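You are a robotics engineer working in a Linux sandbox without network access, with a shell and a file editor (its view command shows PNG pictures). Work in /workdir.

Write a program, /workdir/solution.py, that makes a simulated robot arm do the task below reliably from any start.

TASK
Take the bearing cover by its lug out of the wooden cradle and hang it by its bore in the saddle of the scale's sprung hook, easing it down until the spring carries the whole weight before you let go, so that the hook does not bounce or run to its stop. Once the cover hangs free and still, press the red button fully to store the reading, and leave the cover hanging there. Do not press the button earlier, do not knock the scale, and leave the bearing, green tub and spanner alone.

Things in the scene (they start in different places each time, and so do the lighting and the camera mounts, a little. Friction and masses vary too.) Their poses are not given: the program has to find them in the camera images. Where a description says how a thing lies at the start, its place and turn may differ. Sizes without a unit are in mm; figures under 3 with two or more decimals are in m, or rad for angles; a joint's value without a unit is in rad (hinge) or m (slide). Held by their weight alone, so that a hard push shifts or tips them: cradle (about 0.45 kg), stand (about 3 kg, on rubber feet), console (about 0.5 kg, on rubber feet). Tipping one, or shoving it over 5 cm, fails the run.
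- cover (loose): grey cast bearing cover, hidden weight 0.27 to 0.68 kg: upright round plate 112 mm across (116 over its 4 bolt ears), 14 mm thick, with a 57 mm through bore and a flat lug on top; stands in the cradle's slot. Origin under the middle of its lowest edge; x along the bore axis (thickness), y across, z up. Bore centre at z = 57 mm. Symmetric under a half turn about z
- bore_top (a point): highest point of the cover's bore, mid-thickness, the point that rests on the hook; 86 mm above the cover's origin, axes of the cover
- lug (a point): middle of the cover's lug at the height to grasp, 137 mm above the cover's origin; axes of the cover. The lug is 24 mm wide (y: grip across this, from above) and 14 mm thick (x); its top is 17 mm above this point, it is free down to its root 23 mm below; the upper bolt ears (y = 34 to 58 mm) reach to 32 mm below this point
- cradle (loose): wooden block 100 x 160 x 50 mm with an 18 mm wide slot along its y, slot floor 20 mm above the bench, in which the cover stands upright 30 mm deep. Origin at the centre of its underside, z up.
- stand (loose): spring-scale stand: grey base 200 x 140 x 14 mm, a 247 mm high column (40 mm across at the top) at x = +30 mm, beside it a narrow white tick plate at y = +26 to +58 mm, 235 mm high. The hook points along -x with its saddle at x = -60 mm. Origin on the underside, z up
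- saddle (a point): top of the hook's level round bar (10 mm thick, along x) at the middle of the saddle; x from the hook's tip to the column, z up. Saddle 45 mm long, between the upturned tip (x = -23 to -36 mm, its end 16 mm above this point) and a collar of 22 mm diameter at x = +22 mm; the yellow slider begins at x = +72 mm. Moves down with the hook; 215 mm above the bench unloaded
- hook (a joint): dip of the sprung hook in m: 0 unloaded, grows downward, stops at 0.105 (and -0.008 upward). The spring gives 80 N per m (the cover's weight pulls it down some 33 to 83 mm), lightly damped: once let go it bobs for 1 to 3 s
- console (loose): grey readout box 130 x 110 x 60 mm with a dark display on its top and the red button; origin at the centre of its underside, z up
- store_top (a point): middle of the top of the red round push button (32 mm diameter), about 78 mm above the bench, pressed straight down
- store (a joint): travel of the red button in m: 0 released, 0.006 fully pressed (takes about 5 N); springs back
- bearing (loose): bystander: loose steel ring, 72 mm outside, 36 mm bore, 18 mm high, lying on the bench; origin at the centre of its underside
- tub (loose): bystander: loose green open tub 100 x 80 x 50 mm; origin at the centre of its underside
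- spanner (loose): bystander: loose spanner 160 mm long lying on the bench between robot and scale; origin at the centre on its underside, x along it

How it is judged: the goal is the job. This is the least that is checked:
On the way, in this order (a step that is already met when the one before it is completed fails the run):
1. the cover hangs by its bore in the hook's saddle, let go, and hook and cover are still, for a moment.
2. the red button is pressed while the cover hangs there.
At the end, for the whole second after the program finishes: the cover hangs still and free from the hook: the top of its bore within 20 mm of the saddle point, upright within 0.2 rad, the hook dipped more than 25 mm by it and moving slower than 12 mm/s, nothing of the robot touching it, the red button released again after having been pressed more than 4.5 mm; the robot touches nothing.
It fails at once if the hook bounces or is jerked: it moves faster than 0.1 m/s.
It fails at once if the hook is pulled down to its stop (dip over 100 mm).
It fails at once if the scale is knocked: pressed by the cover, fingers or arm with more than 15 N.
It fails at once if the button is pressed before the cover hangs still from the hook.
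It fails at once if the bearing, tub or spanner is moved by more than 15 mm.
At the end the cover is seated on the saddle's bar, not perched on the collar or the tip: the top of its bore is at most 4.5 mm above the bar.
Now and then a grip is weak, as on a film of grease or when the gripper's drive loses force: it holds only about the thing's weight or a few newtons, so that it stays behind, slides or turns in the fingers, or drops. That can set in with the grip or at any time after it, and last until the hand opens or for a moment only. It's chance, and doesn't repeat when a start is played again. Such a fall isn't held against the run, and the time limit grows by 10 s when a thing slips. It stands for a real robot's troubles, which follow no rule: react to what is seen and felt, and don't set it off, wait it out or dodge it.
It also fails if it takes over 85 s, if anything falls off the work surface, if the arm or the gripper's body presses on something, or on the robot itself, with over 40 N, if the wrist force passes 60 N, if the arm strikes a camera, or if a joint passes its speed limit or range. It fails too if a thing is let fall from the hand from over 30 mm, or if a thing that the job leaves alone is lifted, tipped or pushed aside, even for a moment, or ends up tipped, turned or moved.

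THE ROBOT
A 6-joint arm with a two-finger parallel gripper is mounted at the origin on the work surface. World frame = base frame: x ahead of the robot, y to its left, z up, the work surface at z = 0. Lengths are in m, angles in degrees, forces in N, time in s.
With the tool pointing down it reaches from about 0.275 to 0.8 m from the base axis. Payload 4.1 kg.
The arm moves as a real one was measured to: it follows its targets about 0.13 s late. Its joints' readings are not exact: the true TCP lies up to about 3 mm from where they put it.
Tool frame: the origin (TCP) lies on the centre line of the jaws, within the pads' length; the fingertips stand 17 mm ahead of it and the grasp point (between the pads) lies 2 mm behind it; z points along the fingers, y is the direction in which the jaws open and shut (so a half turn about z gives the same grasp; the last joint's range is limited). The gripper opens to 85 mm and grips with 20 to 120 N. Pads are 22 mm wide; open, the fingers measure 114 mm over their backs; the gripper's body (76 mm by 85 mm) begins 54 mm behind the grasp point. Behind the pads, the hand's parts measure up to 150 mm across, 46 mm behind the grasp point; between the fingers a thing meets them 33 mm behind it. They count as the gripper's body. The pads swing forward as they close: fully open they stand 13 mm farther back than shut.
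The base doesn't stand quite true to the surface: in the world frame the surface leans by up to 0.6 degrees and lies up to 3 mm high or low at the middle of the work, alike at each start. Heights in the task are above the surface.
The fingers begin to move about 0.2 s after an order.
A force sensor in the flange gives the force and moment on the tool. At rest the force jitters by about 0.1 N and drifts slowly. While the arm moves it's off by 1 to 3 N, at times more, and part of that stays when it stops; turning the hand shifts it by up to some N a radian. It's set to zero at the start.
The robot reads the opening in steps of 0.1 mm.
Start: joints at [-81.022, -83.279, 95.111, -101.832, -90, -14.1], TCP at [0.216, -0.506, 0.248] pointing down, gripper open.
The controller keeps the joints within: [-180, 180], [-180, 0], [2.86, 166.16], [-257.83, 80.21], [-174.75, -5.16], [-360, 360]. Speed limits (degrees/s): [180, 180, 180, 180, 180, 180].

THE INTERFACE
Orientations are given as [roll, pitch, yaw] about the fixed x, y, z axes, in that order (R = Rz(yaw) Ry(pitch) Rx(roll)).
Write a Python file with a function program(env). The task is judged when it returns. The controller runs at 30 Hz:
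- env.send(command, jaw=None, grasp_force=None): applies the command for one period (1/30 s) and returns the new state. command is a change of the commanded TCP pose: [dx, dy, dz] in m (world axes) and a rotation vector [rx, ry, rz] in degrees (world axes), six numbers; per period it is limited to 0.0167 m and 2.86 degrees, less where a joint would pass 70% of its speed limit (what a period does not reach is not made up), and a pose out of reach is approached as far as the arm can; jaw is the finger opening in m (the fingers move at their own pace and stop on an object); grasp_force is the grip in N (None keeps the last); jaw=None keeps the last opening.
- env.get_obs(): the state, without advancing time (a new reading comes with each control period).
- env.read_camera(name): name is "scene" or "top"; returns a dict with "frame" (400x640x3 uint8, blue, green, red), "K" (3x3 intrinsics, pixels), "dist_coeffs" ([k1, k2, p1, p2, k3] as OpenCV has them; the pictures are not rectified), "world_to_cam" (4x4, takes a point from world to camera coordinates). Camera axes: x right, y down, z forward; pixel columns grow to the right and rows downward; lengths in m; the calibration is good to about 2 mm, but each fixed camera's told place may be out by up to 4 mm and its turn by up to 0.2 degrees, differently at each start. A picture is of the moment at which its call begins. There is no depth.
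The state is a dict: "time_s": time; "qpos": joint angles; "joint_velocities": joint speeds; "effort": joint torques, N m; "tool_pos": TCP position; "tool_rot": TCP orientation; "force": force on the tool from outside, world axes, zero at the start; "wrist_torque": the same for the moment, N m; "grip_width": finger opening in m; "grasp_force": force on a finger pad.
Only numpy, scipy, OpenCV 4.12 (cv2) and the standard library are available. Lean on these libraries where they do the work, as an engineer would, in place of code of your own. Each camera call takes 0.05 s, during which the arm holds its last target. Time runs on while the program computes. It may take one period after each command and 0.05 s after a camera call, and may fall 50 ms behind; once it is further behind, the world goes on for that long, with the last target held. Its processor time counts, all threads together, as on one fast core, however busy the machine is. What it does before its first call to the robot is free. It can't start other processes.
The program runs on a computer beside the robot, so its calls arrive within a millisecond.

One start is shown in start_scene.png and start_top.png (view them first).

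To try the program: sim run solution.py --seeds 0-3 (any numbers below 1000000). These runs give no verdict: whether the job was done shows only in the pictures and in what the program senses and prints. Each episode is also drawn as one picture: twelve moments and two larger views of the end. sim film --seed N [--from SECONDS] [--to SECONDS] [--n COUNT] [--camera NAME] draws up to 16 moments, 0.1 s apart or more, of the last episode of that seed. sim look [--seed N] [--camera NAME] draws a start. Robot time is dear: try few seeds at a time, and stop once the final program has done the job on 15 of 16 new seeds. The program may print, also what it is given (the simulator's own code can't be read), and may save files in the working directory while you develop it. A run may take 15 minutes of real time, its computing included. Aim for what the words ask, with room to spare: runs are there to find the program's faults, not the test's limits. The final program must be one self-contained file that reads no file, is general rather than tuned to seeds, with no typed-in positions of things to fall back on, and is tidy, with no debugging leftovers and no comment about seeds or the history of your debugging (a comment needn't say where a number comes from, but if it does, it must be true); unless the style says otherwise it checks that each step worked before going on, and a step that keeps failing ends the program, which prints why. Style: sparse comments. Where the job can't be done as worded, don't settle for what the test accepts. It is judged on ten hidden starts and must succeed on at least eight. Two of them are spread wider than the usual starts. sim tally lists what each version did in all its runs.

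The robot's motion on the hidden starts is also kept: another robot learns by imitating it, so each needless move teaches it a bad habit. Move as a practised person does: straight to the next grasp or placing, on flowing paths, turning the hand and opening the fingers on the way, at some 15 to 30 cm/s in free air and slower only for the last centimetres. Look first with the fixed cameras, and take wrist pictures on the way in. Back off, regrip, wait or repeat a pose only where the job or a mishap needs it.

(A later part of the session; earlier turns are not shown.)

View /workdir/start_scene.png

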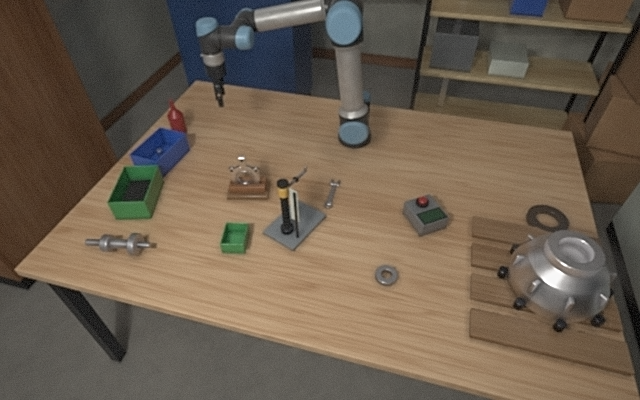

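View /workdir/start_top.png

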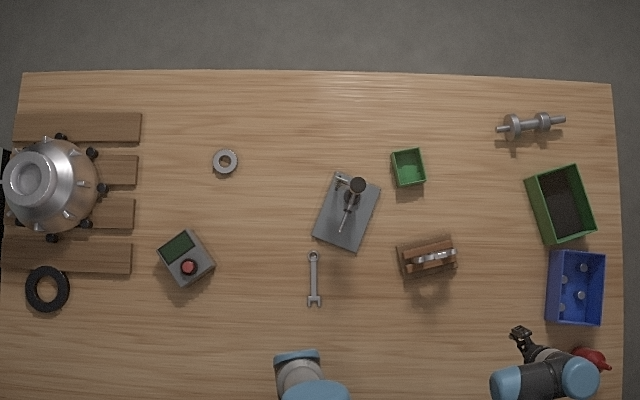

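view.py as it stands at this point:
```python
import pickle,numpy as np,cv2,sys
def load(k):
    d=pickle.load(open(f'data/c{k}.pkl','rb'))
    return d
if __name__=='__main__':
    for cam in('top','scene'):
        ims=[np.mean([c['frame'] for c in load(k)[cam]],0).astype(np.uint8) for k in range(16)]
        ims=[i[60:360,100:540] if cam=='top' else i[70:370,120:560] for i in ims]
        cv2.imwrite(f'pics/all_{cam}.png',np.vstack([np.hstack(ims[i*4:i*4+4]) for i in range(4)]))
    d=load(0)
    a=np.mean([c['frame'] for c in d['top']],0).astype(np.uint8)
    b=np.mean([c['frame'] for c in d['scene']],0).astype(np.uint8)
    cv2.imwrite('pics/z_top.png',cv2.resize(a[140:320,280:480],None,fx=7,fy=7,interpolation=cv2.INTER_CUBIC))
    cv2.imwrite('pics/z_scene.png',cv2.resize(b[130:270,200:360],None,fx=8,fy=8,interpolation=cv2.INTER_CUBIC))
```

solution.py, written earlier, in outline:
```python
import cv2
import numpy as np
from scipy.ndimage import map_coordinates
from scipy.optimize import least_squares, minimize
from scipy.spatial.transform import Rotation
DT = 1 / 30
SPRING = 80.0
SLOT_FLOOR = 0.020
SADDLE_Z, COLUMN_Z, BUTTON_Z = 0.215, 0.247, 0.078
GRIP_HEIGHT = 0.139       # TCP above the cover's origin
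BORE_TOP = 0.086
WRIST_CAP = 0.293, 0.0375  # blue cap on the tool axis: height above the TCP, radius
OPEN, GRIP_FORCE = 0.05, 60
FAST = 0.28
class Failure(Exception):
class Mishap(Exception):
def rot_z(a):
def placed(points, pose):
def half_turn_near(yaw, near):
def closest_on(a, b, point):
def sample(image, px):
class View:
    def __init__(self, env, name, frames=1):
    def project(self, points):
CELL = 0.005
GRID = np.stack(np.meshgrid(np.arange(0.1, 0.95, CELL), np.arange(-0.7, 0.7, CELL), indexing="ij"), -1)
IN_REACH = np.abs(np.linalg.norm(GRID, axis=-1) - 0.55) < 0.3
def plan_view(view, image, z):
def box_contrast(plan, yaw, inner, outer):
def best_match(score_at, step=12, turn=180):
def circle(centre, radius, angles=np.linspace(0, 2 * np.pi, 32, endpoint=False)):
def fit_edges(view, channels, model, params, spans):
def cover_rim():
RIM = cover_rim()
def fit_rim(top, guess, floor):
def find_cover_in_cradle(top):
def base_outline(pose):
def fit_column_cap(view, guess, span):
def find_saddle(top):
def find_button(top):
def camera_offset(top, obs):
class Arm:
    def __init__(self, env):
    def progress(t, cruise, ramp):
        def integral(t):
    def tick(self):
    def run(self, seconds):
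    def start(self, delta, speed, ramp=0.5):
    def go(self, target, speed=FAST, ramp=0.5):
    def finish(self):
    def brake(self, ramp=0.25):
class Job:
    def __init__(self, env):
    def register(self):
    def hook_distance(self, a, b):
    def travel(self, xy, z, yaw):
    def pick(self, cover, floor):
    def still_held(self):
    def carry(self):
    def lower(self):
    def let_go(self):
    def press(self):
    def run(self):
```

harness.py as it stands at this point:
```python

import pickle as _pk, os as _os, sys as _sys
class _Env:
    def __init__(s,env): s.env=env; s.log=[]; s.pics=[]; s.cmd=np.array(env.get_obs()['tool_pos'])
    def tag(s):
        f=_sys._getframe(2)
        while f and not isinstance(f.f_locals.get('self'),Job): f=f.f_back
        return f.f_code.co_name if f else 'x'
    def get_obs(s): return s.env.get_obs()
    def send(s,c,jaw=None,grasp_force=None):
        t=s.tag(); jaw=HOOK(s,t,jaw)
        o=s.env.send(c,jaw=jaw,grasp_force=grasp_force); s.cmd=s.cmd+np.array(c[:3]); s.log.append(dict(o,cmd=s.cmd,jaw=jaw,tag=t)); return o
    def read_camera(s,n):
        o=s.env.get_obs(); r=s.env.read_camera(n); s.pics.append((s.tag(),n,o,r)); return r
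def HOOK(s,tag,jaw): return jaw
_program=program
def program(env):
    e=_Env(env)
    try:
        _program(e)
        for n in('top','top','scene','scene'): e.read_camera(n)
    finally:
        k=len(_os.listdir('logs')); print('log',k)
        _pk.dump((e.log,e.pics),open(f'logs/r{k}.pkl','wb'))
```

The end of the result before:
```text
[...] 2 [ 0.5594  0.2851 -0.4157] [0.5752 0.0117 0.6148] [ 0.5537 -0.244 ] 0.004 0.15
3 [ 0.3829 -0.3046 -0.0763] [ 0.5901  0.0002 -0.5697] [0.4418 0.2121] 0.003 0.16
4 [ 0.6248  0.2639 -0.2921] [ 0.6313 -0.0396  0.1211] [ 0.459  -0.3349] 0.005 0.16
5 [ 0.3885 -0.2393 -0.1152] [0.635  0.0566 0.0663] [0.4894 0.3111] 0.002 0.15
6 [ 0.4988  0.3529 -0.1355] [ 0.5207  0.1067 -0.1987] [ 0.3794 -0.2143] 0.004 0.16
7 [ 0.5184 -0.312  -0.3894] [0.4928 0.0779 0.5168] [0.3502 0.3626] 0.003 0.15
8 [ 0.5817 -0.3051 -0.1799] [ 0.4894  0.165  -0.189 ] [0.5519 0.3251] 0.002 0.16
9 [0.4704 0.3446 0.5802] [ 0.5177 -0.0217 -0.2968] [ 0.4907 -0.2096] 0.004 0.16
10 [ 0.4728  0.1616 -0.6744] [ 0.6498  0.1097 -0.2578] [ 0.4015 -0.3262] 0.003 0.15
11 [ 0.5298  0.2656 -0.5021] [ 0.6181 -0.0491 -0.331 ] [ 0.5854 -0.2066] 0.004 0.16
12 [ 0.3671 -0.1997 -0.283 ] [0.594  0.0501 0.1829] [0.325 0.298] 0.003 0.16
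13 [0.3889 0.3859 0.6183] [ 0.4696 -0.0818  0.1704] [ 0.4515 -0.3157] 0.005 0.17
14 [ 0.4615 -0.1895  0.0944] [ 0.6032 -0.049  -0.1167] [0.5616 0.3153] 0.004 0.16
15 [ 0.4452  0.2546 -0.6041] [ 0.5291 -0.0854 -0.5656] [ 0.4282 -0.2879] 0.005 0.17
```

```bash
cd /workdir; cat solution.py harness.py > dev.py; sim run dev.py --seeds 2-4; ls logs
```

```text
seed 2: ran (21.5 s, 0.12 s of it while the program computed)
  peaks (forces smoothed over 0.04 s; joint_speed as a share of its limit): {'wrist_N': 22.61, 'joint_speed': 0.39}
  printed:
    [ 0.55940957  0.28509728 -0.41653713] [0.57516935 0.01161087 0.61582267] [ 0.55324234 -0.24388935]
    offset [ 5.8222401e-03 -2.1196735e-05]
    offset [ 0.00410425 -0.00138628]
    W 3.209964738496194
    offset [ 0.00333292 -0.00083305]
    offset [ 0.00361624 -0.00141175]
    bottom 0.09192412172276568
    log 4
seed 3: ran (20.42 s, 0.11 s of it while the program computed)
  peaks (forces smoothed over 0.04 s; joint_speed as a share of its limit): {'wrist_N': 26.29, 'joint_speed': 0.18}
  printed:
    [ 0.3884955  -0.23930822 -0.11414155] [0.63498798 0.05669503 0.0652737 ] [0.48944647 0.31096164]
    offset [-0.00090234 -0.00283582]
    offset [ 0.00208193 -0.00192652]
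    W 5.641481956870568
    offset [ 0.00097444 -0.00336862]
    offset [ 0.00286088 -0.00185997]
    bottom 0.0895903955586374
    log 2
seed 4: ran (21.65 s, 0.1 s of it while the program computed)
  peaks (forces smoothed over 0.04 s; joint_speed as a share of its limit): {'wrist_N': 25.47, 'joint_speed': 0.23}
  printed:
    [ 0.62476952  0.26387553 -0.29237577] [ 0.63133357 -0.03954209  0.12177232] [ 0.45917688 -0.33502211]
    offset [-0.00152748 -0.00334457]
    offset [-0.00395393 -0.0038744 ]
    W 3.61528933255559
    offset [-0.00377603 -0.00285728]
    offset [-0.0063825  -0.00103744]
    bottom 0.09237421579982637
    log 3
seed 2 drawn, picture: /workdir/pics/film_21_2.png
seed 3 drawn, picture: /workdir/pics/film_21_3.png
seed 4 drawn, picture: /workdir/pics/film_21_4.png
3 run
e0.pkl
e1.pkl
r2.pkl
r3.pkl
r4.pkl
```

```bash
cd /workdir; sed -i "s/k=len(_os.listdir('logs')); print/k=int(abs(e.pics[0][3]['world_to_cam'][0,3])*1e7)%1000+1000*len(_os.listdir('logs')); print/" harness.py; python3 plot.py logs/r4.pkl pics/p0.png; python3 - <<'E'
import pickle,numpy as np
np.set_printoptions(suppress=True,linewidth=200,precision=2)
for k in (4,2,3):
    log,pics=pickle.load(open(f'logs/r{k}.pkl','rb'))
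    L=[l for l in log if l['tag']=='let_go']
    print(np.array([[l['grasp_force'] for l in L],[l['force'][2] for l in L],[(l['tool_pos'][2]-l['cmd'][2])*1e3/.09 for l in L]]))
    L=[l for l in log if l['tag']=='lower']
    print([(round(float(l['tool_pos'][2])*1e3,1),round(float(l['grasp_force']),3)) for l in L[::5]])
E
```

View /workdir/pics/p0.png

View /workdir/pics/film_21_2.png

```text
[[59.95 59.96 59.97 59.97 59.98 59.98 59.98 27.29 19.19 14.01  9.73  6.14  3.29  0.04  1.94  1.4   1.34  1.34  1.34  1.34  1.34  1.34  1.34  1.34  1.34  1.34  1.34  1.34  1.34  1.34  1.34  1.34
   1.34  1.34  1.34  1.34  1.34  1.34  1.32  1.31  1.3   1.29  1.27  1.26  1.25  1.23  1.21  1.19  1.16  1.14  1.12  1.1   1.08  1.05  1.02  1.    0.97  0.95  0.93  0.9   0.88  0.87  0.85  0.82
   0.82  0.8   0.77  0.74  0.65  0.52  0.4   0.5   0.57  0.37  0.19  0.    0.    0.    0.    0.    0.    0.    0.    0.    0.    0.    0.    0.    0.  ]
 [-0.02 -0.1   0.18 -0.03  0.23  0.15  0.12  0.39  0.23  0.44  0.27  0.46  0.32  0.43  0.61  0.46  0.13  0.32  0.08  0.1   0.36  0.52  0.59  0.43  0.06  0.09  0.37  0.59  0.18 -0.05  0.18 -0.02
   0.04  0.16 -0.01  0.57  0.04  0.33  0.13  0.45  0.7   0.29  0.19  0.51  0.24  0.   -0.05  0.63  0.35  0.65  0.21  0.19  0.18  0.54  0.45  0.32  0.82  0.37  0.18  0.38  0.05  0.35  0.53  0.54
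   0.39  0.13  0.62 -0.14  0.2   0.62  0.22  0.1  -0.03  0.61 -0.37 -0.3   0.2   0.3   0.05  0.11 -0.01  0.4   0.23  0.33  0.44 -0.09 -0.   -0.23  0.29]
 [ 2.24  1.09  0.44  0.15 -0.04 -0.13 -0.15 -0.27 -0.32 -0.32 -0.25 -0.25 -0.31 -0.07 -0.08 -0.15 -0.21 -0.29 -0.2  -0.21 -0.21 -0.2  -0.21 -0.29 -0.21 -0.27 -0.21 -0.27 -0.29 -0.21 -0.21 -0.21
  -0.29 -0.2  -0.29 -0.21 -0.15 -0.15 -0.22 -0.21 -0.28 -0.15 -0.2  -0.2  -0.2  -0.2  -0.21 -0.13 -0.27 -0.2  -0.26 -0.27 -0.27 -0.21 -0.19 -0.12 -0.12 -0.12 -0.18 -0.18 -0.09 -0.11 -0.09 -0.11
  -0.17 -0.1  -0.09 -0.16 -0.07 -0.07 -0.04  0.04  0.11  0.11  0.05  0.09  0.09  0.08  0.07  0.02  0.08  0.07  0.07  0.    0.02  0.    0.08  0.07  0.08]]
[(303.7, 59.662), (303.4, 59.662), (300.4, 59.662), (294.0, 59.662), (286.6, 59.662), (279.2, 59.662), (271.8, 59.662), (264.4, 59.691), (257.1, 59.711), (249.7, 59.764), (240.5, 59.849), (235.1, 59.946), (230.9, 59.955)]
[[59.6  59.61 59.61 59.63 59.63 59.64 59.64 59.64 23.05 15.23 10.55  6.86  3.59  0.06  0.67  0.26  0.4   0.35  0.36  0.36  0.36  0.36  0.36  0.36  0.36  0.36  0.36  0.36  0.36  0.36  0.36  0.36
   0.36  0.36  0.36  0.36  0.36  0.36  0.36  0.36  0.36  0.36  0.36  0.36  0.36  0.36  0.36  0.36  0.36  0.36  0.36  0.36  0.36  0.36  0.36  0.36  0.35  0.34  0.34  0.33  0.32  0.31  0.31  0.3
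   0.29  0.27  0.25  0.21  0.16  0.07  0.02  0.02  0.04  0.    0.    0.    0.    0.    0.    0.    0.    0.    0.    0.    0.    0.    0.    0.    0.  ]
 [-0.33 -0.39 -0.35 -0.23  0.03 -0.05 -0.33 -0.38 -0.15 -0.1  -0.23 -0.06  0.21 -0.32 -0.25 -0.45 -0.62 -0.1  -0.13 -0.78 -0.44 -0.47 -0.16 -0.52 -0.49 -0.4  -0.12 -0.5  -0.38 -0.2  -0.46 -0.28
  -0.38 -0.04 -0.34 -0.29 -0.08 -0.67 -0.52 -0.11 -0.55 -0.53 -0.08 -0.55 -0.81 -0.51 -0.59 -0.18 -0.52  0.06 -0.53 -0.2  -0.39 -0.59 -0.56 -0.48 -0.52 -0.38 -0.34 -0.03 -0.32 -0.48 -0.69 -0.2
  -0.33 -0.13 -0.63 -0.65 -0.26 -0.34 -0.23 -0.38 -0.44 -0.42 -0.18 -0.85 -0.45 -0.65 -0.37 -0.45 -0.28 -0.04 -0.28 -0.58 -0.6  -0.66 -0.3  -0.62 -0.51]
 [ 1.8   0.75  0.1  -0.26 -0.37 -0.48 -0.51 -0.55 -0.62 -0.53 -0.53 -0.57 -0.51 -0.21 -0.2  -0.13 -0.14 -0.12 -0.2  -0.14 -0.05 -0.04  0.03 -0.07 -0.21 -0.05 -0.12 -0.12 -0.12 -0.05 -0.05 -0.05
  -0.05 -0.07 -0.12 -0.12 -0.05 -0.05 -0.14 -0.05 -0.07 -0.04 -0.2  -0.2  -0.05 -0.2  -0.12 -0.12 -0.07 -0.05 -0.05 -0.12 -0.2  -0.05 -0.14 -0.14 -0.05 -0.05 -0.13 -0.05 -0.12 -0.12 -0.14 -0.14
  -0.14 -0.2  -0.05 -0.2  -0.05 -0.05 -0.05 -0.19 -0.03 -0.03  0.02 -0.03 -0.03 -0.03 -0.03 -0.03  0.04 -0.03  0.07 -0.09 -0.05  0.04 -0.03 -0.11 -0.03]]
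[(303.3, 58.977), (303.0, 58.976), (300.1, 58.975), (293.6, 58.975), (286.2, 58.976), (278.7, 58.976), (271.3, 58.976), (263.8, 59.006), (256.4, 59.01), (249.0, 59.06), (241.6, 59.136), (234.2, 59.227), (226.8, 59.323), (219.4, 59.424), (210.2, 59.511), (204.8, 59.594), (200.5, 59.598)]
[[60.47 60.47 60.47 60.47 60.47 60.46 60.46 27.18 19.05 13.88  9.73  6.5   4.15  0.47  0.66  0.69  0.69  0.69  0.69  0.69  0.69  0.69  0.69  0.69  0.69  0.69  0.69  0.69  0.69  0.69  0.69  0.69
   0.69  0.69  0.69  0.69  0.69  0.69  0.69  0.69  0.69  0.69  0.69  0.69  0.69  0.69  0.69  0.69  0.69  0.69  0.68  0.67  0.66  0.65  0.64  0.63  0.63  0.61  0.6   0.58  0.57  0.56  0.54  0.54
   0.53  0.51  0.49  0.45  0.44  0.52  0.53  0.43  0.43  0.12  0.    0.    0.    0.    0.    0.    0.    0.    0.    0.    0.    0.    0.    0.    0.  ]
 [ 0.16  0.39  0.58  0.55  0.35  0.38  0.65  0.36  0.63  0.43  0.41  0.94  0.64  0.75  0.52  0.62  0.78  0.78  0.34  0.67  0.41  0.78  0.64  0.13  0.74  0.59  0.44  0.83  0.46  0.36  0.34  0.29
   0.36  0.43  0.69  0.63  0.17  0.57  0.8   0.55  0.68  0.87  0.54  0.69  0.35  0.91  0.65  0.92  0.44  0.93  0.5   0.55  0.5   0.76  0.94  1.07  0.55  0.59  0.48  0.76  0.46  0.53  0.43  0.76
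   0.75  0.52  0.64  0.74  0.41  0.78  0.33  0.46  1.02  0.81  0.64  0.88  0.71  0.41  0.62  0.36  0.64  0.53  0.5   0.44  0.72  0.24  0.64  0.68  0.43]
 [ 2.28  1.24  0.6   0.31  0.13  0.12  0.08 -0.03 -0.05 -0.02 -0.09  0.01 -0.06  0.06  0.17  0.23  0.1   0.18  0.1   0.15  0.16  0.15  0.1   0.15  0.15  0.23  0.1   0.16  0.24  0.16  0.1   0.24
   0.24  0.23  0.17  0.1   0.1   0.17  0.15  0.17  0.18  0.16  0.18  0.23  0.16  0.24  0.24  0.24  0.16  0.15  0.24  0.24  0.23  0.24  0.18  0.08  0.08  0.18  0.23  0.17  0.23  0.08  0.16  0.23
   0.08  0.23  0.31  0.23  0.24  0.1   0.08  0.24  0.16  0.15  0.15  0.07  0.01  0.07  0.06  0.01  0.06 -0.01  0.01  0.01  0.06  0.07  0.06  0.14  0.01]]
[(303.5, 59.878), (303.2, 59.877), (300.3, 59.877), (293.8, 59.877), (286.4, 59.877), (278.9, 59.876), (271.5, 59.876), (264.0, 59.971), (256.6, 60.073), (249.2, 60.172), (241.8, 60.269), (233.6, 60.382), (228.0, 60.43), (225.2, 60.471)]
```

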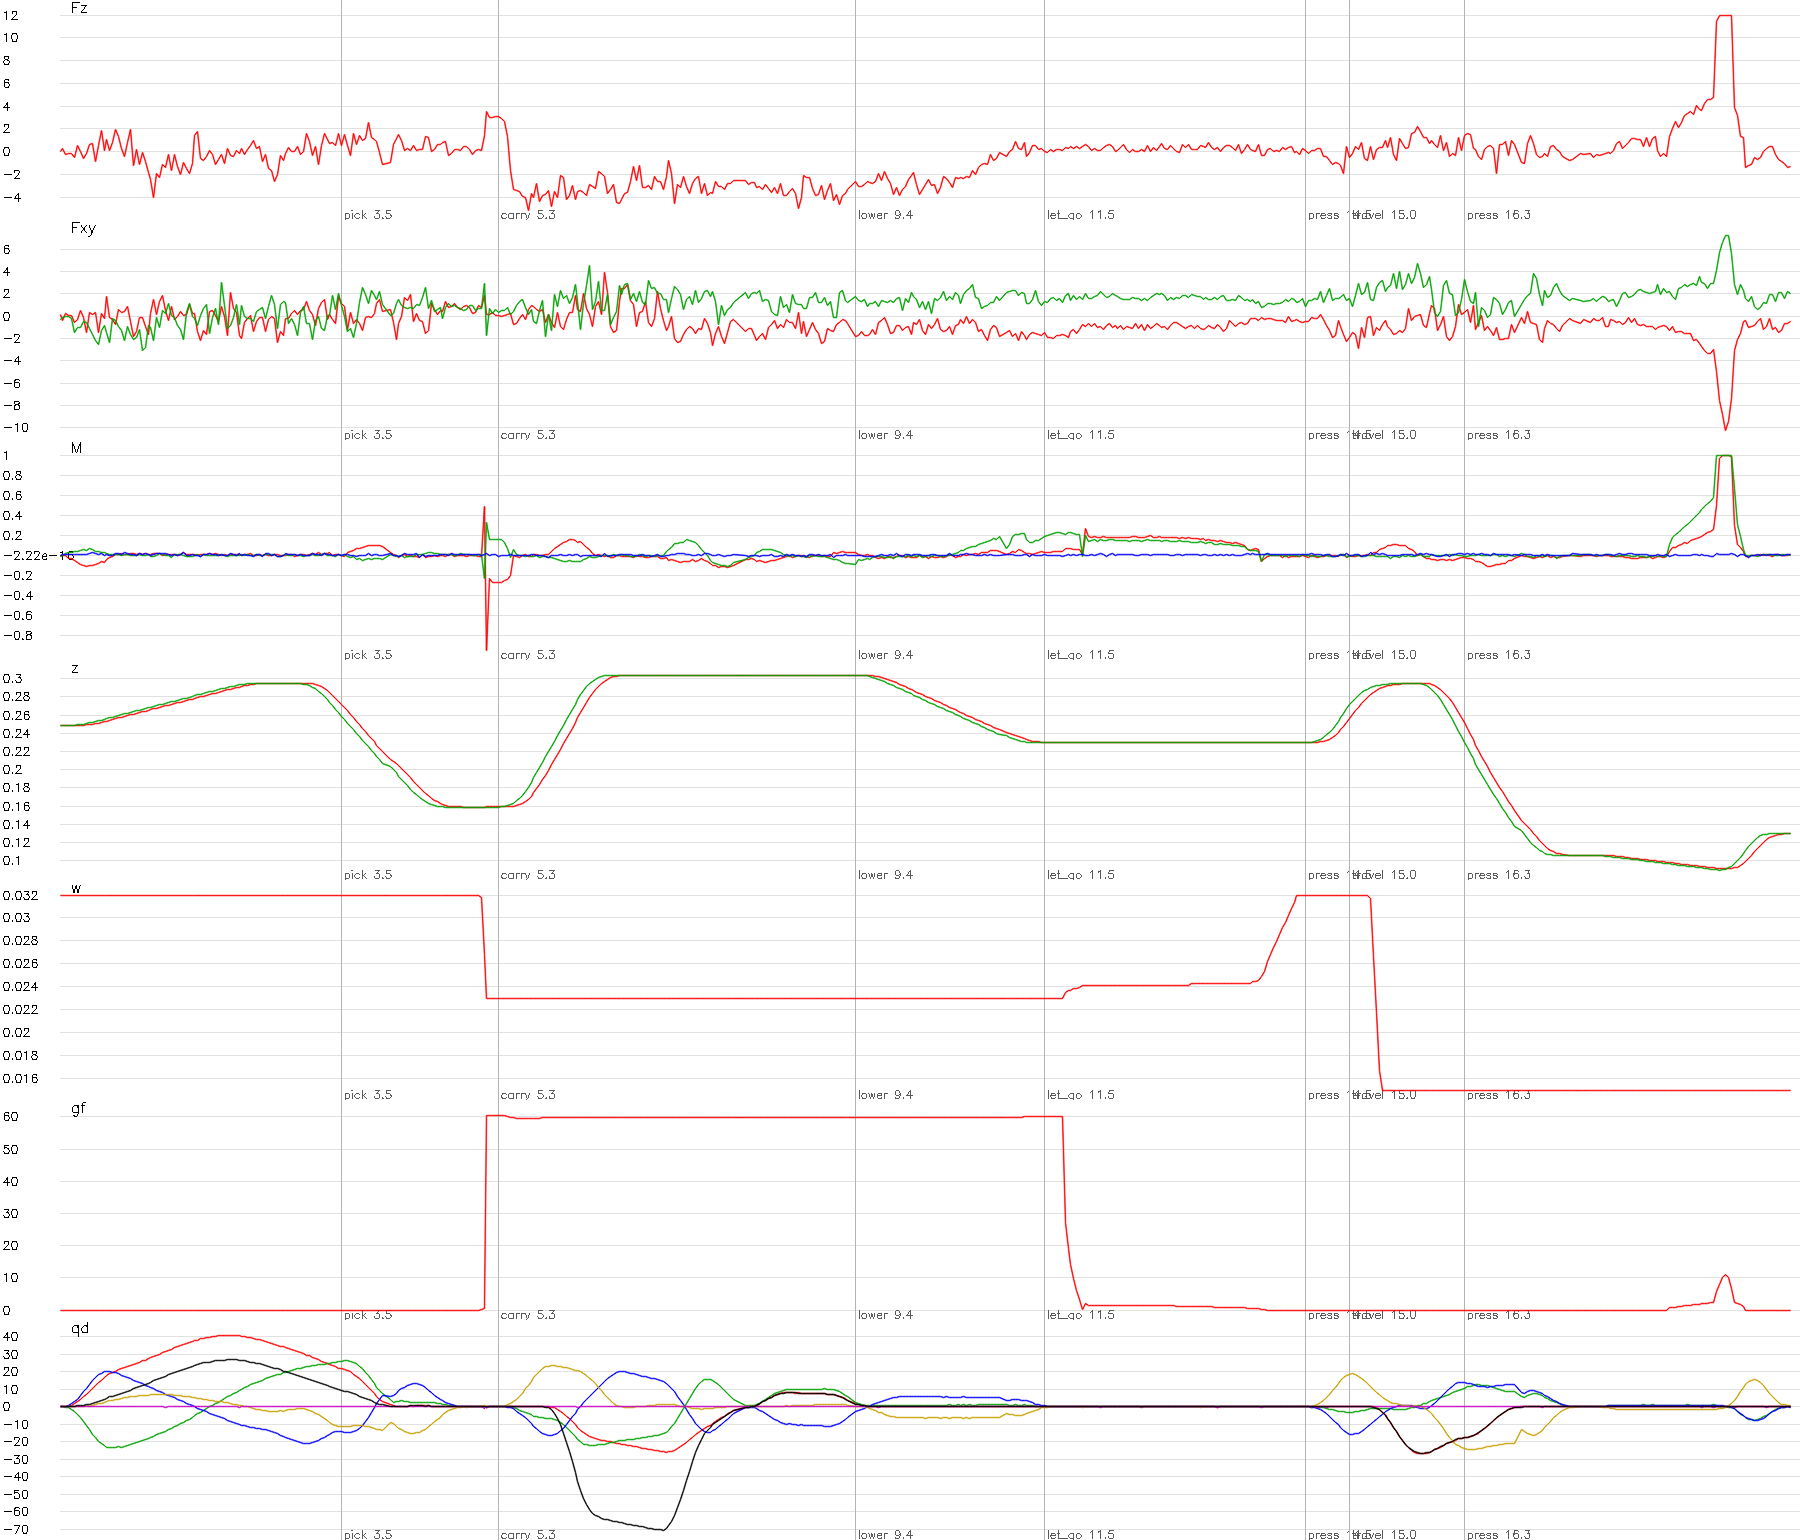

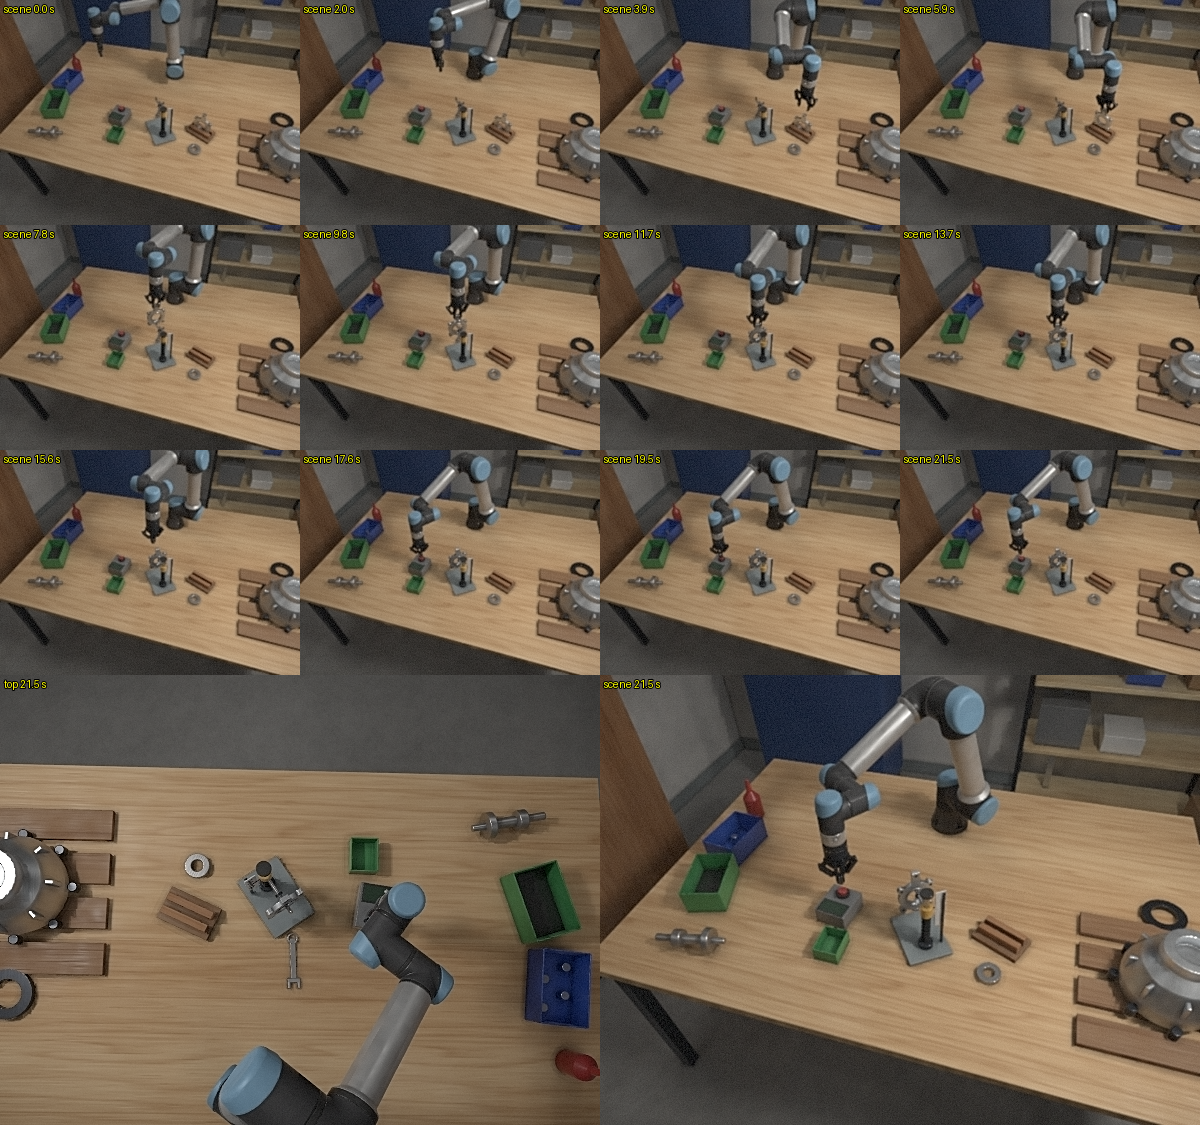

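```bash
cd /workdir; cat > dv.py <<'E'
import pickle,sys
from solution import *
np.set_printoptions(suppress=True,linewidth=200,precision=2)
class E:
    def __init__(s,sh): s.sh=list(sh)
    def read_camera(s,n): return s.sh.pop()
def V(*sh): return View(E(sh),'',len(sh))
def crop(v,P,w,h,z):
    u=np.round(v.project(P)); o=u-[w//2,h//2]
    im=cv2.getRectSubPix(v.bgr,(w,h),(float(o[0]+(w-1)/2),float(o[1]+(h-1)/2))).clip(0,255).astype(np.uint8)
    im=cv2.resize(im,None,fx=z,fy=z,interpolation=cv2.INTER_CUBIC)
    def dots(Q,c=(0,0,255)):
        for p in (v.project(Q)-o+.5)*z: cv2.circle(im,tuple(p.astype(int)),1,c,-1)
    return im,dots
E
cat > t6.py <<'E'
from dv import *
rows=[]
for f in sys.argv[1:]:
    log,pics=pickle.load(open(f,'rb'))
    top=V(pics[0][3],pics[1][3]); S=find_saddle(top); r=[]
    for tag in('carry','lower'):
        p=[p for p in pics if p[0]==tag and p[1]=='scene'][0]; r.append(crop(V(p[3]),p[2]['tool_pos']-[0,0,.08],64,80,7)[0])
    r.append(crop(V(pics[-1][3],pics[-2][3]),[*S[:2],.15],64,80,7)[0])
    im,d=crop(V(pics[-3][3],pics[-4][3]),[*S[:2],.2],64,80,7); z=[l for l in log if l['tag']=='let_go'][-1]['tool_pos'][2]
    d(placed(RIM[57:114:2]+[0,0,z-.139],S)); r.append(im)
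    rows.append(np.hstack(r))
cv2.imwrite('pics/s.png',np.vstack(rows))
E
python3 t6.py logs/r4.pkl logs/r2.pkl logs/r3.pkl
```

View /workdir/pics/s.png

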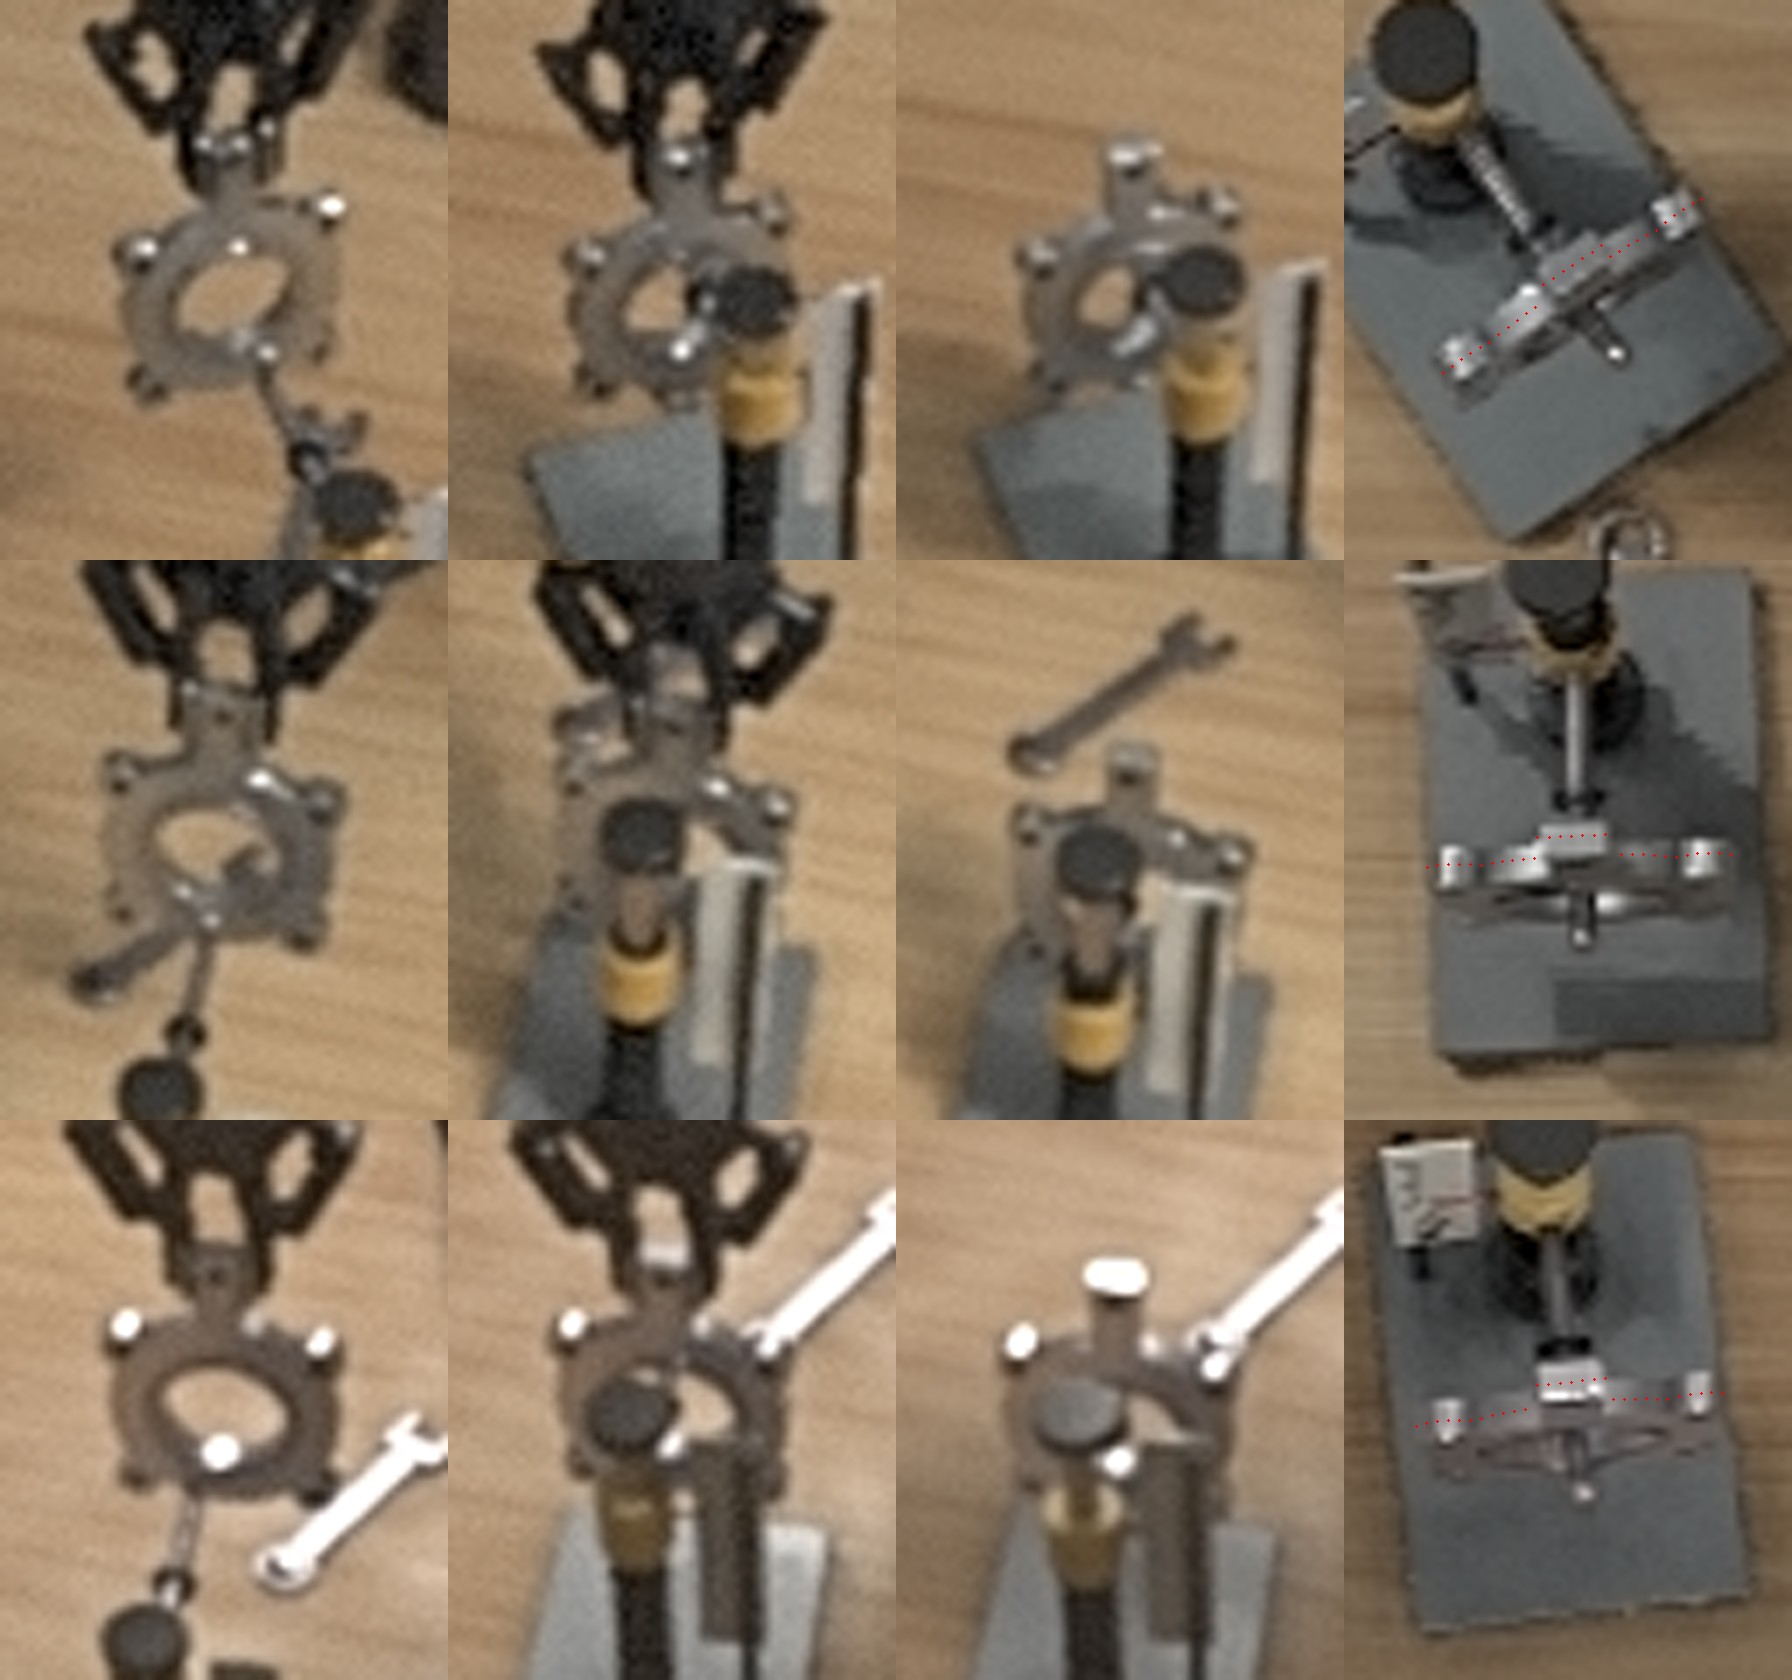

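```bash
cd /workdir; cat > vis2.py <<'E'
from dv import *

def far_arc(view, centre):
    away = np.asarray(centre)[:2] - view.eye[:2]
    return np.arctan2(away[1], away[0]) + np.linspace(-2, 2, 36)

def scene_shift(scene, column):
    arc = far_arc(scene, column)
    seen, share = fit_edges(scene, [scene.light, 0.6 * scene.grey], lambda p: circle([*p, COLUMN_Z], 0.02, arc), column, [5, 2, 1.5])
    return scene.project([*seen, COLUMN_Z]) - scene.project([*column, COLUMN_Z]), share

def cover_contour():
    a = np.radians(np.arange(0, 360, 5))
    unit = np.c_[np.cos(a), np.sin(a)]
    discs = [([0, 0.057], 0.056)] + [([y, 0.057 + z], 0.011) for y in (-0.046, 0.046) for z in (-0.036, 0.036)]
    points, normals = [discs[0][0] + 0.0285 * unit], [-unit]
    for i, (centre, radius) in enumerate(discs):
        n = unit[::3 if i else 1]
        p = centre + radius * n
        free = np.all([np.linalg.norm(p - c, axis=1) > r - 1e-6 for c, r in discs], 0) & ((p[:, 1] < 0.1) | (np.abs(p[:, 0]) > 0.024))
        points.append(p[free]); normals.append(n[free])
    return [np.insert(np.vstack(v), 0, 0, axis=1) for v in (points, normals)]
CONTOUR = cover_contour()

def slide_in_hand(now, before, origin, R, shift, dbg=None):
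    points, normals = (v @ R.T for v in CONTOUR)
    to_eye = now.eye - origin
    face = np.sign(to_eye @ R[:, 0]) * R[:, 0] * 0.007
    points = origin + points - np.sign(normals @ to_eye)[:, None] * face
    along = now.project(points + 1e-3 * np.cross(normals, R[:, 0])) - now.project(points)
    across = along[:, ::-1] * [1, -1] / np.linalg.norm(along, axis=1, keepdims=True)
    slides = np.arange(-0.016, 0.046, 0.001)
    px = now.project(points - slides[:, None, None] * [0, 0, 1]) + shift
    px = px + np.c_[-1.5:1.6:0.75][..., None, None] * [1, 0]
    step = lambda im: np.abs(sample(im, px + across) - sample(im, px - across))
    edge = sum(w * np.minimum(step(a), step(a - b)) for a, b, w in ((now.light, before.light, 1), (now.grey, before.grey, 0.4)))
    score = edge.clip(0, 0.3).mean(-1)
    j = np.unravel_index(score.argmax(), score.shape)
    score = score.max(0)
    best = score.argmax()
    if dbg is not None: dbg.extend([points - [0,0,slides[best]], score, j])
    return slides[best], score[best] / score[np.abs(slides - slides[best]) > 0.01].max()

def slider_height(scene, column, shift):
    toward = (scene.eye[:2] - column) / np.linalg.norm(scene.eye[:2] - column)
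    z = np.arange(0.04, 0.24, 0.001)
    line = np.c_[np.tile(column + 0.018 * toward, (len(z), 1)), z]
    px = scene.project(line) + shift + np.c_[-2:3][..., None] * [1, 0]
    yellow = sample(scene.bgr[..., 1] - scene.bgr[..., 0], px).mean(0)
    i = np.arange(35, len(z) - 22)
    lower = i[np.argmax([yellow[k:k + 22].mean() - yellow[k - 35:k - 6].max() - yellow[k - 12:k].mean() / 2 for k in i])]
    step = (yellow[12:] - yellow[:-12])[lower - 16:lower + 5]
    peak = (step - step.max() * 0.6).clip(0)
    return peak @ z[lower - 10:lower + 11] / peak.sum(), step.max()

if __name__=='__main__':
    from view import load
    for k in range(16):
        d=load(k); top=V(*d['top'][:2]); sc=V(*d['scene'][:2]); S=find_saddle(top); col=placed([.09,0,0],S)[:2]
        sh,q=scene_shift(sc,col); base=np.r_[placed([.045,0,0],S)[:2],S[2]]
        b2,q2=fit_edges(sc,[sc.grey],base_outline,base,[5,2]); 
        print(k,sh,round(q,2),sc.project([*b2[:2],.014])-sc.project([*base[:2],.014]),np.array(slider_height(sc,col,sh))*[1e3,1])
    T=[]
    for f in ['logs/e0.pkl','logs/e1.pkl','logs/r2.pkl','logs/r3.pkl','logs/r4.pkl']:
        log,pics=pickle.load(open(f,'rb'))
        if '/e' in f:
            pics=[('x',n,pics[0][1],s) for n in('top','scene') for s in pics[0][2][n]]+[('carry','scene',pics[3][1],pics[3][2]['scene'][0]),('register','top',pics[3][1],pics[3][2]['top'][0]),('lower','scene',pics[5][1],pics[5][2]['scene'][0]),('end','scene',pics[-1][1],pics[-1][2]['scene'][0])]
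        top=V(pics[0][3],pics[1][3]); sc=V(pics[2][3],pics[3][3]); S=find_saddle(top); col=placed([.09,0,0],S)[:2]; sh,q=scene_shift(sc,col)
        i=[i for i,p in enumerate(pics) if p[0]=='carry'][0]
        off=camera_offset(V(pics[i+1][3]),pics[i+1][2]); o=pics[i][2]; now=V(pics[i][3]); dbg=[]
        org=o['tool_pos']+[*off,-GRIP_HEIGHT]
        s,c=slide_in_hand(now,sc,org,rot_z(np.radians(o['tool_rot'][2])),sh,dbg); print(f,round(s*1e3),round(c,2),dbg[2],dbg[1][::3]*100)
        im,d=crop(now,org+[0,0,.06],56,64,7); now.K=now.K.copy(); now.K[:2,2]+=sh; d(dbg[0]); T.append(im)
        z0=slider_height(sc,col,sh)[0]
        for p in pics:
            if p[1]=='scene' and p[0] in('lower','press','end'):
                dip=z0-slider_height(V(p[3]),col,sh)[0]; print('  ',p[0],round(dip*1e3,1),round((p[2]['tool_pos'][2]+dip)*1e3,1),round(dip*80,2),end='')
        print()
    cv2.imwrite('pics/s.png',np.hstack(T))
E
python3 vis2.py
```

View /workdir/pics/s.png

```text
0 [ 0.34 -0.83] 1.0 [ 0.46 -1.39] [200.12  14.03]
1 [-1.99  3.13] 1.0 [-2.05  2.1 ] [197.69  20.38]
2 [1.31 1.64] 1.0 [1.71 0.9 ] [198.72  22.68]
3 [-1.22  2.  ] 1.0 [-2.12  1.51] [199.44  18.58]
4 [0.42 1.63] 0.81 [-0.25  1.  ] [198.26   9.58]
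5 [0.74 2.69] 1.0 [-0.4   1.76] [199.61  26.46]
6 [1.68 0.31] 0.81 [-0.18  1.83] [186.36  10.88]
7 [1.28 1.93] 1.0 [1.83 1.25] [199.13  26.99]
8 [0.9  1.11] 0.86 [1.27 0.3 ] [199.19  17.33]
9 [-0.14  3.01] 1.0 [-0.72  1.83] [198.7   11.15]
10 [1.35 3.26] 0.94 [0.74 2.23] [198.46  10.68]
11 [-0.7   3.03] 1.0 [-1.09  1.96] [198.47  17.39]
12 [-0.71  2.03] 0.75 [-1.09  1.36] [196.82  15.8 ]
13 [0.2  1.23] 0.86 [-0.29  0.46] [196.42  18.61]
14 [0.69 1.63] 0.78 [-0.84  1.87] [195.09  17.48]
15 [-0.52  2.33] 0.97 [-0.21  1.38] [198.95  22.91]
logs/e0.pkl -9 1.37 (np.int64(2), np.int64(7)) [21.32 22.91 23.75 23.04 19.56 17.65 16.78 14.87 14.11 13.55 12.01 12.42 12.61 12.48 12.11 11.82 11.81 11.02  9.74  8.92  8.79]
   lower 41.8 266.4 3.35   end 32.9 142.9 2.63
logs/e1.pkl -4 1.34 (np.int64(3), np.int64(12)) [17.74 18.89 19.73 22.91 24.74 23.02 19.82 17.9  17.24 16.22 15.6  14.55 13.52 14.09 15.54 16.04 16.84 16.74 16.62 15.24 12.59]
   lower 49.5 279.2 3.96   end 29.8 139.8 2.38
logs/r2.pkl -10 1.41 (np.int64(2), np.int64(6)) [20.1  22.94 22.98 21.06 16.73 16.76 14.49 11.44 11.63 11.06 10.38 10.74 10.58 10.19 11.02 11.78 11.82 10.74  9.17  8.68  8.46]
   lower 53.3 266.8 4.27   press 66.4 172.9 5.31   press 66.9 173.0 5.35   press 67.3 173.3 5.38
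logs/r3.pkl -1 1.32 (np.int64(2), np.int64(15)) [16.74 19.33 22.47 25.57 26.91 27.58 25.12 21.41 20.96 19.68 16.91 14.78 13.99 14.11 14.42 14.51 14.91 15.22 15.1  15.36 14.03]
   lower 31.1 269.9 2.49   press 43.2 150.1 3.46   press 44.9 150.9 3.59   press 44.3 150.3 3.55
logs/r4.pkl -2 1.36 (np.int64(1), np.int64(14)) [14.   16.52 18.8  22.85 23.46 23.14 20.48 17.22 15.5  13.69 12.5  11.49 10.72 11.63 11.61 10.95 11.37 11.99 12.02 11.82 11.11]
   lower 24.9 268.7 1.99   press 37.3 144.2 2.99   press 38.0 144.1 3.04   press 37.3 143.3 2.98
```

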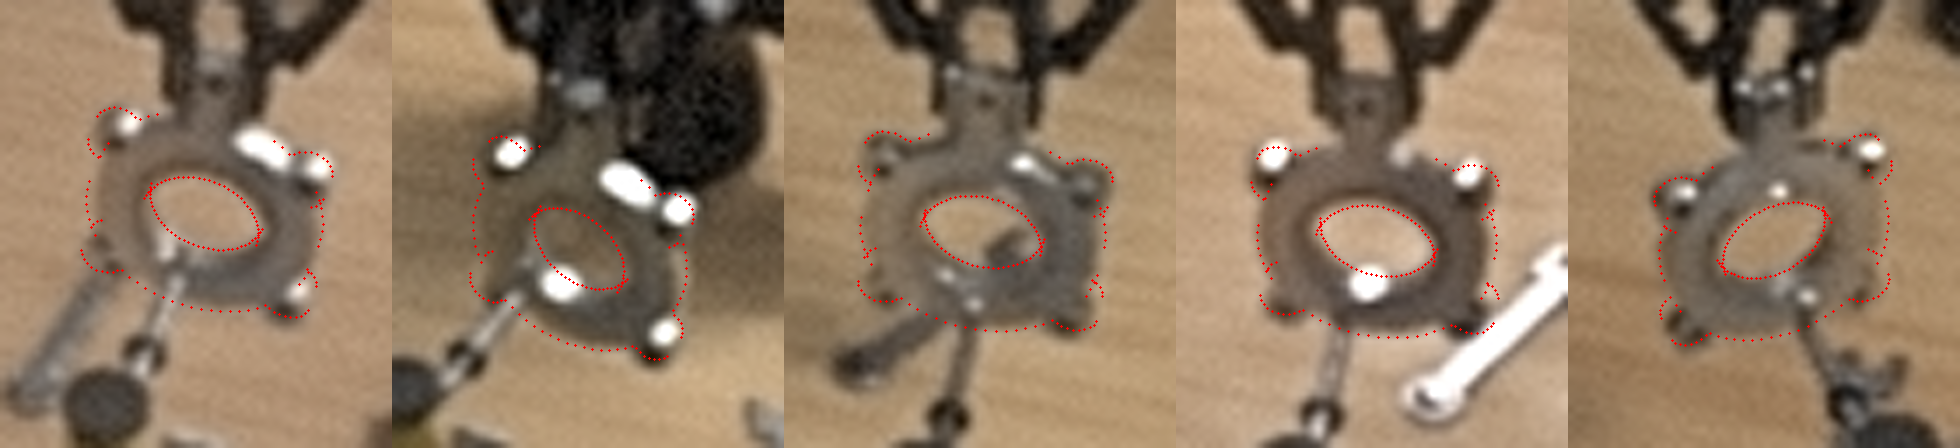

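```bash
cd /workdir; cat > t7.py <<'E'
import vis2
from vis2 import *
from view import load
def scene_shift(scene, column):
    arc = far_arc(scene, column)
    seen, share = fit_edges(scene, [scene.bgr[...,2]], lambda p: circle([*p, COLUMN_Z], 0.02, arc), column, [5, 2, 1.5])
    return scene.project([*seen, COLUMN_Z]) - scene.project([*column, COLUMN_Z]), share
for k in range(16):
    d=load(k); top=V(*d['top'][:2]); sc=V(*d['scene'][:2]); S=find_saddle(top); col=placed([.09,0,0],S)[:2]
    sh,q=scene_shift(sc,col); base=np.r_[placed([.045,0,0],S)[:2],S[2]]
    b2,q2=fit_edges(sc,[sc.bgr[...,2]-sc.bgr[...,0]],base_outline,base,[5,2]); bs=sc.project([*b2[:2],.014])-sc.project([*base[:2],.014])
    pr,_=fit_edges(top,[top.bgr[...,2]],lambda p:circle([*p[:2],COLUMN_Z],p[2]),np.r_[col,.02],[2,1.5])
    print(k,sh,round(q,2),sh-bs,np.array(slider_height(sc,col,sh))*[1e3,1],round(slider_height(sc,col,bs)[0]*1e3,1),(pr-[*col,0])*1e3)
def contour(ey,ez,er):
    a = np.radians(np.arange(0, 360, 5))
    unit = np.c_[np.cos(a), np.sin(a)]
    discs = [([0, 0.057], 0.056)] + [([y, 0.057 + z], er) for y in (-ey, ey) for z in (-ez, ez)]
    points, normals = [discs[0][0] + 0.0285 * unit], [-unit]
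    for i, (centre, radius) in enumerate(discs):
        n = unit[::3 if i else 1]
        p = centre + radius * n
        free = np.all([np.linalg.norm(p - c, axis=1) > r - 1e-6 for c, r in discs], 0) & ((p[:, 1] < 0.1) | (np.abs(p[:, 0]) > 0.024))
        points.append(p[free]); normals.append(n[free])
    return [np.insert(np.vstack(v), 0, 0, axis=1) for v in (points, normals)]
C=[]
for f in ['logs/e0.pkl','logs/e1.pkl','logs/r2.pkl','logs/r3.pkl','logs/r4.pkl']:
    log,pics=pickle.load(open(f,'rb'))
    if '/e' in f:
        pics=[('x',n,pics[0][1],s) for n in('top','scene') for s in pics[0][2][n]]+[('carry','scene',pics[3][1],pics[3][2]['scene'][0]),('register','top',pics[3][1],pics[3][2]['top'][0])]
    top=V(pics[0][3],pics[1][3]); sc=V(pics[2][3],pics[3][3]); S=find_saddle(top); col=placed([.09,0,0],S)[:2]; sh,q=scene_shift(sc,col)
    i=[i for i,p in enumerate(pics) if p[0]=='carry'][0]
    off=camera_offset(V(pics[i+1][3]),pics[i+1][2]); o=pics[i][2]; now=V(pics[i][3])
    C.append((now,sc,o['tool_pos']+[*off,-GRIP_HEIGHT],rot_z(np.radians(o['tool_rot'][2])),sh))
res=[]
for ey in(.042,.044,.046):
  for ez in(.036,.039,.042,.044):
    for er in(.008,.010,.012):
        vis2.CONTOUR=contour(ey,ez,er); r=[]
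        for c in C:
            dbg=[]; s,q=slide_in_hand(*c,dbg); r.append((s*1e3,q,dbg[1].max()))
        r=np.array(r); res.append((r[:,2].mean().round(4),ey,ez,er,list(r[:,0].round()),r[:,1].mean().round(2)))
for r in sorted(res)[::-1][:8]: print(str(r).replace('np.float64',''))
E
python3 t7.py
```

```text
0 [ 0.39 -0.96] 1.0 [ 0.36 -0.26] [199.36  14.07] 200.6 [ 0.22 -0.58 19.34]
1 [-2.08  3.03] 1.0 [-0.02  0.16] [197.26  20.31] 196.6 [-1.01  0.7  20.89]
2 [1.28 1.44] 0.94 [-0.07 -0.15] [197.79  22.62] 198.5 [ 0.04  0.04 19.27]
3 [-1.01  1.82] 1.0 [-0.01  0.29] [198.66  18.65] 197.4 [ 0.08 -0.14 19.59]
4 [0.37 1.57] 0.81 [ 0.71 -0.17] [198.09   9.54] 198.4 [ 0.06 -0.1  19.7 ]
5 [0.57 2.48] 1.0 [0.64 0.02] [198.68  26.3 ] 198.7 [ 0.06  0.04 19.44]
6 [0.55 0.2 ] 0.83 [ 0.95 -2.67] [186.01  10.9 ] 198.4 [-0.2   0.9  19.35]
7 [1.45 1.72] 1.0 [ 0.16 -0.44] [198.18  27.01] 200.2 [ 0.32  0.82 19.31]
8 [1.04 0.89] 1.0 [0.15 0.04] [198.14  17.26] 197.8 [ 0.1   0.85 19.26]
9 [-0.2   2.92] 0.97 [0.52 0.11] [198.46  11.14] 198.3 [ 0.62 -0.03 19.49]
10 [1.29 3.14] 1.0 [0.54 0.36] [198.15  10.71] 196.2 [ 0.13  0.03 19.56]
11 [-0.82  2.88] 0.97 [-0.06  0.23] [197.7  17.5] 196.6 [ 0.01  0.02 19.53]
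12 [-3.48 -2.06] 0.67 [-2.4  -4.48] [181.27  14.35] 198.8 [-0.01  0.43 19.39]
13 [-0.31  1.28] 1.0 [0.09 0.19] [196.35  18.01] 195.4 [ 0.49 -0.21 19.75]
14 [-0.2   1.79] 0.83 [ 0.71 -0.7 ] [195.3   19.04] 198.7 [ 0.08  0.03 19.74]
15 [-0.44  2.1 ] 0.94 [-0.33  0.02] [197.93  22.8 ] 198.0 [ 0.12 -0.08 19.86]
((0.2561), 0.042, 0.039, 0.01, [(-9.0), (-4.0), (-9.0), (-3.0), (-3.0)], (1.39))
((0.2553), 0.044, 0.039, 0.01, [(-8.0), (-4.0), (-9.0), (-3.0), (-3.0)], (1.43))
((0.2543), 0.042, 0.036, 0.012, [(-8.0), (-4.0), (-10.0), (-3.0), (-3.0)], (1.38))
((0.2542), 0.042, 0.039, 0.012, [(-9.0), (-3.0), (-8.0), (-3.0), (-3.0)], (1.45))
((0.2539), 0.044, 0.039, 0.008, [(-9.0), (-4.0), (-9.0), (-2.0), (-1.0)], (1.36))
((0.2538), 0.044, 0.042, 0.008, [(-8.0), (-4.0), (-10.0), (-2.0), (-3.0)], (1.39))
((0.2527), 0.046, 0.042, 0.008, [(-8.0), (-5.0), (-8.0), (-3.0), (-3.0)], (1.44))
((0.2525), 0.042, 0.042, 0.008, [(-7.0), (-4.0), (-9.0), (-4.0), (-2.0)], (1.41))
```

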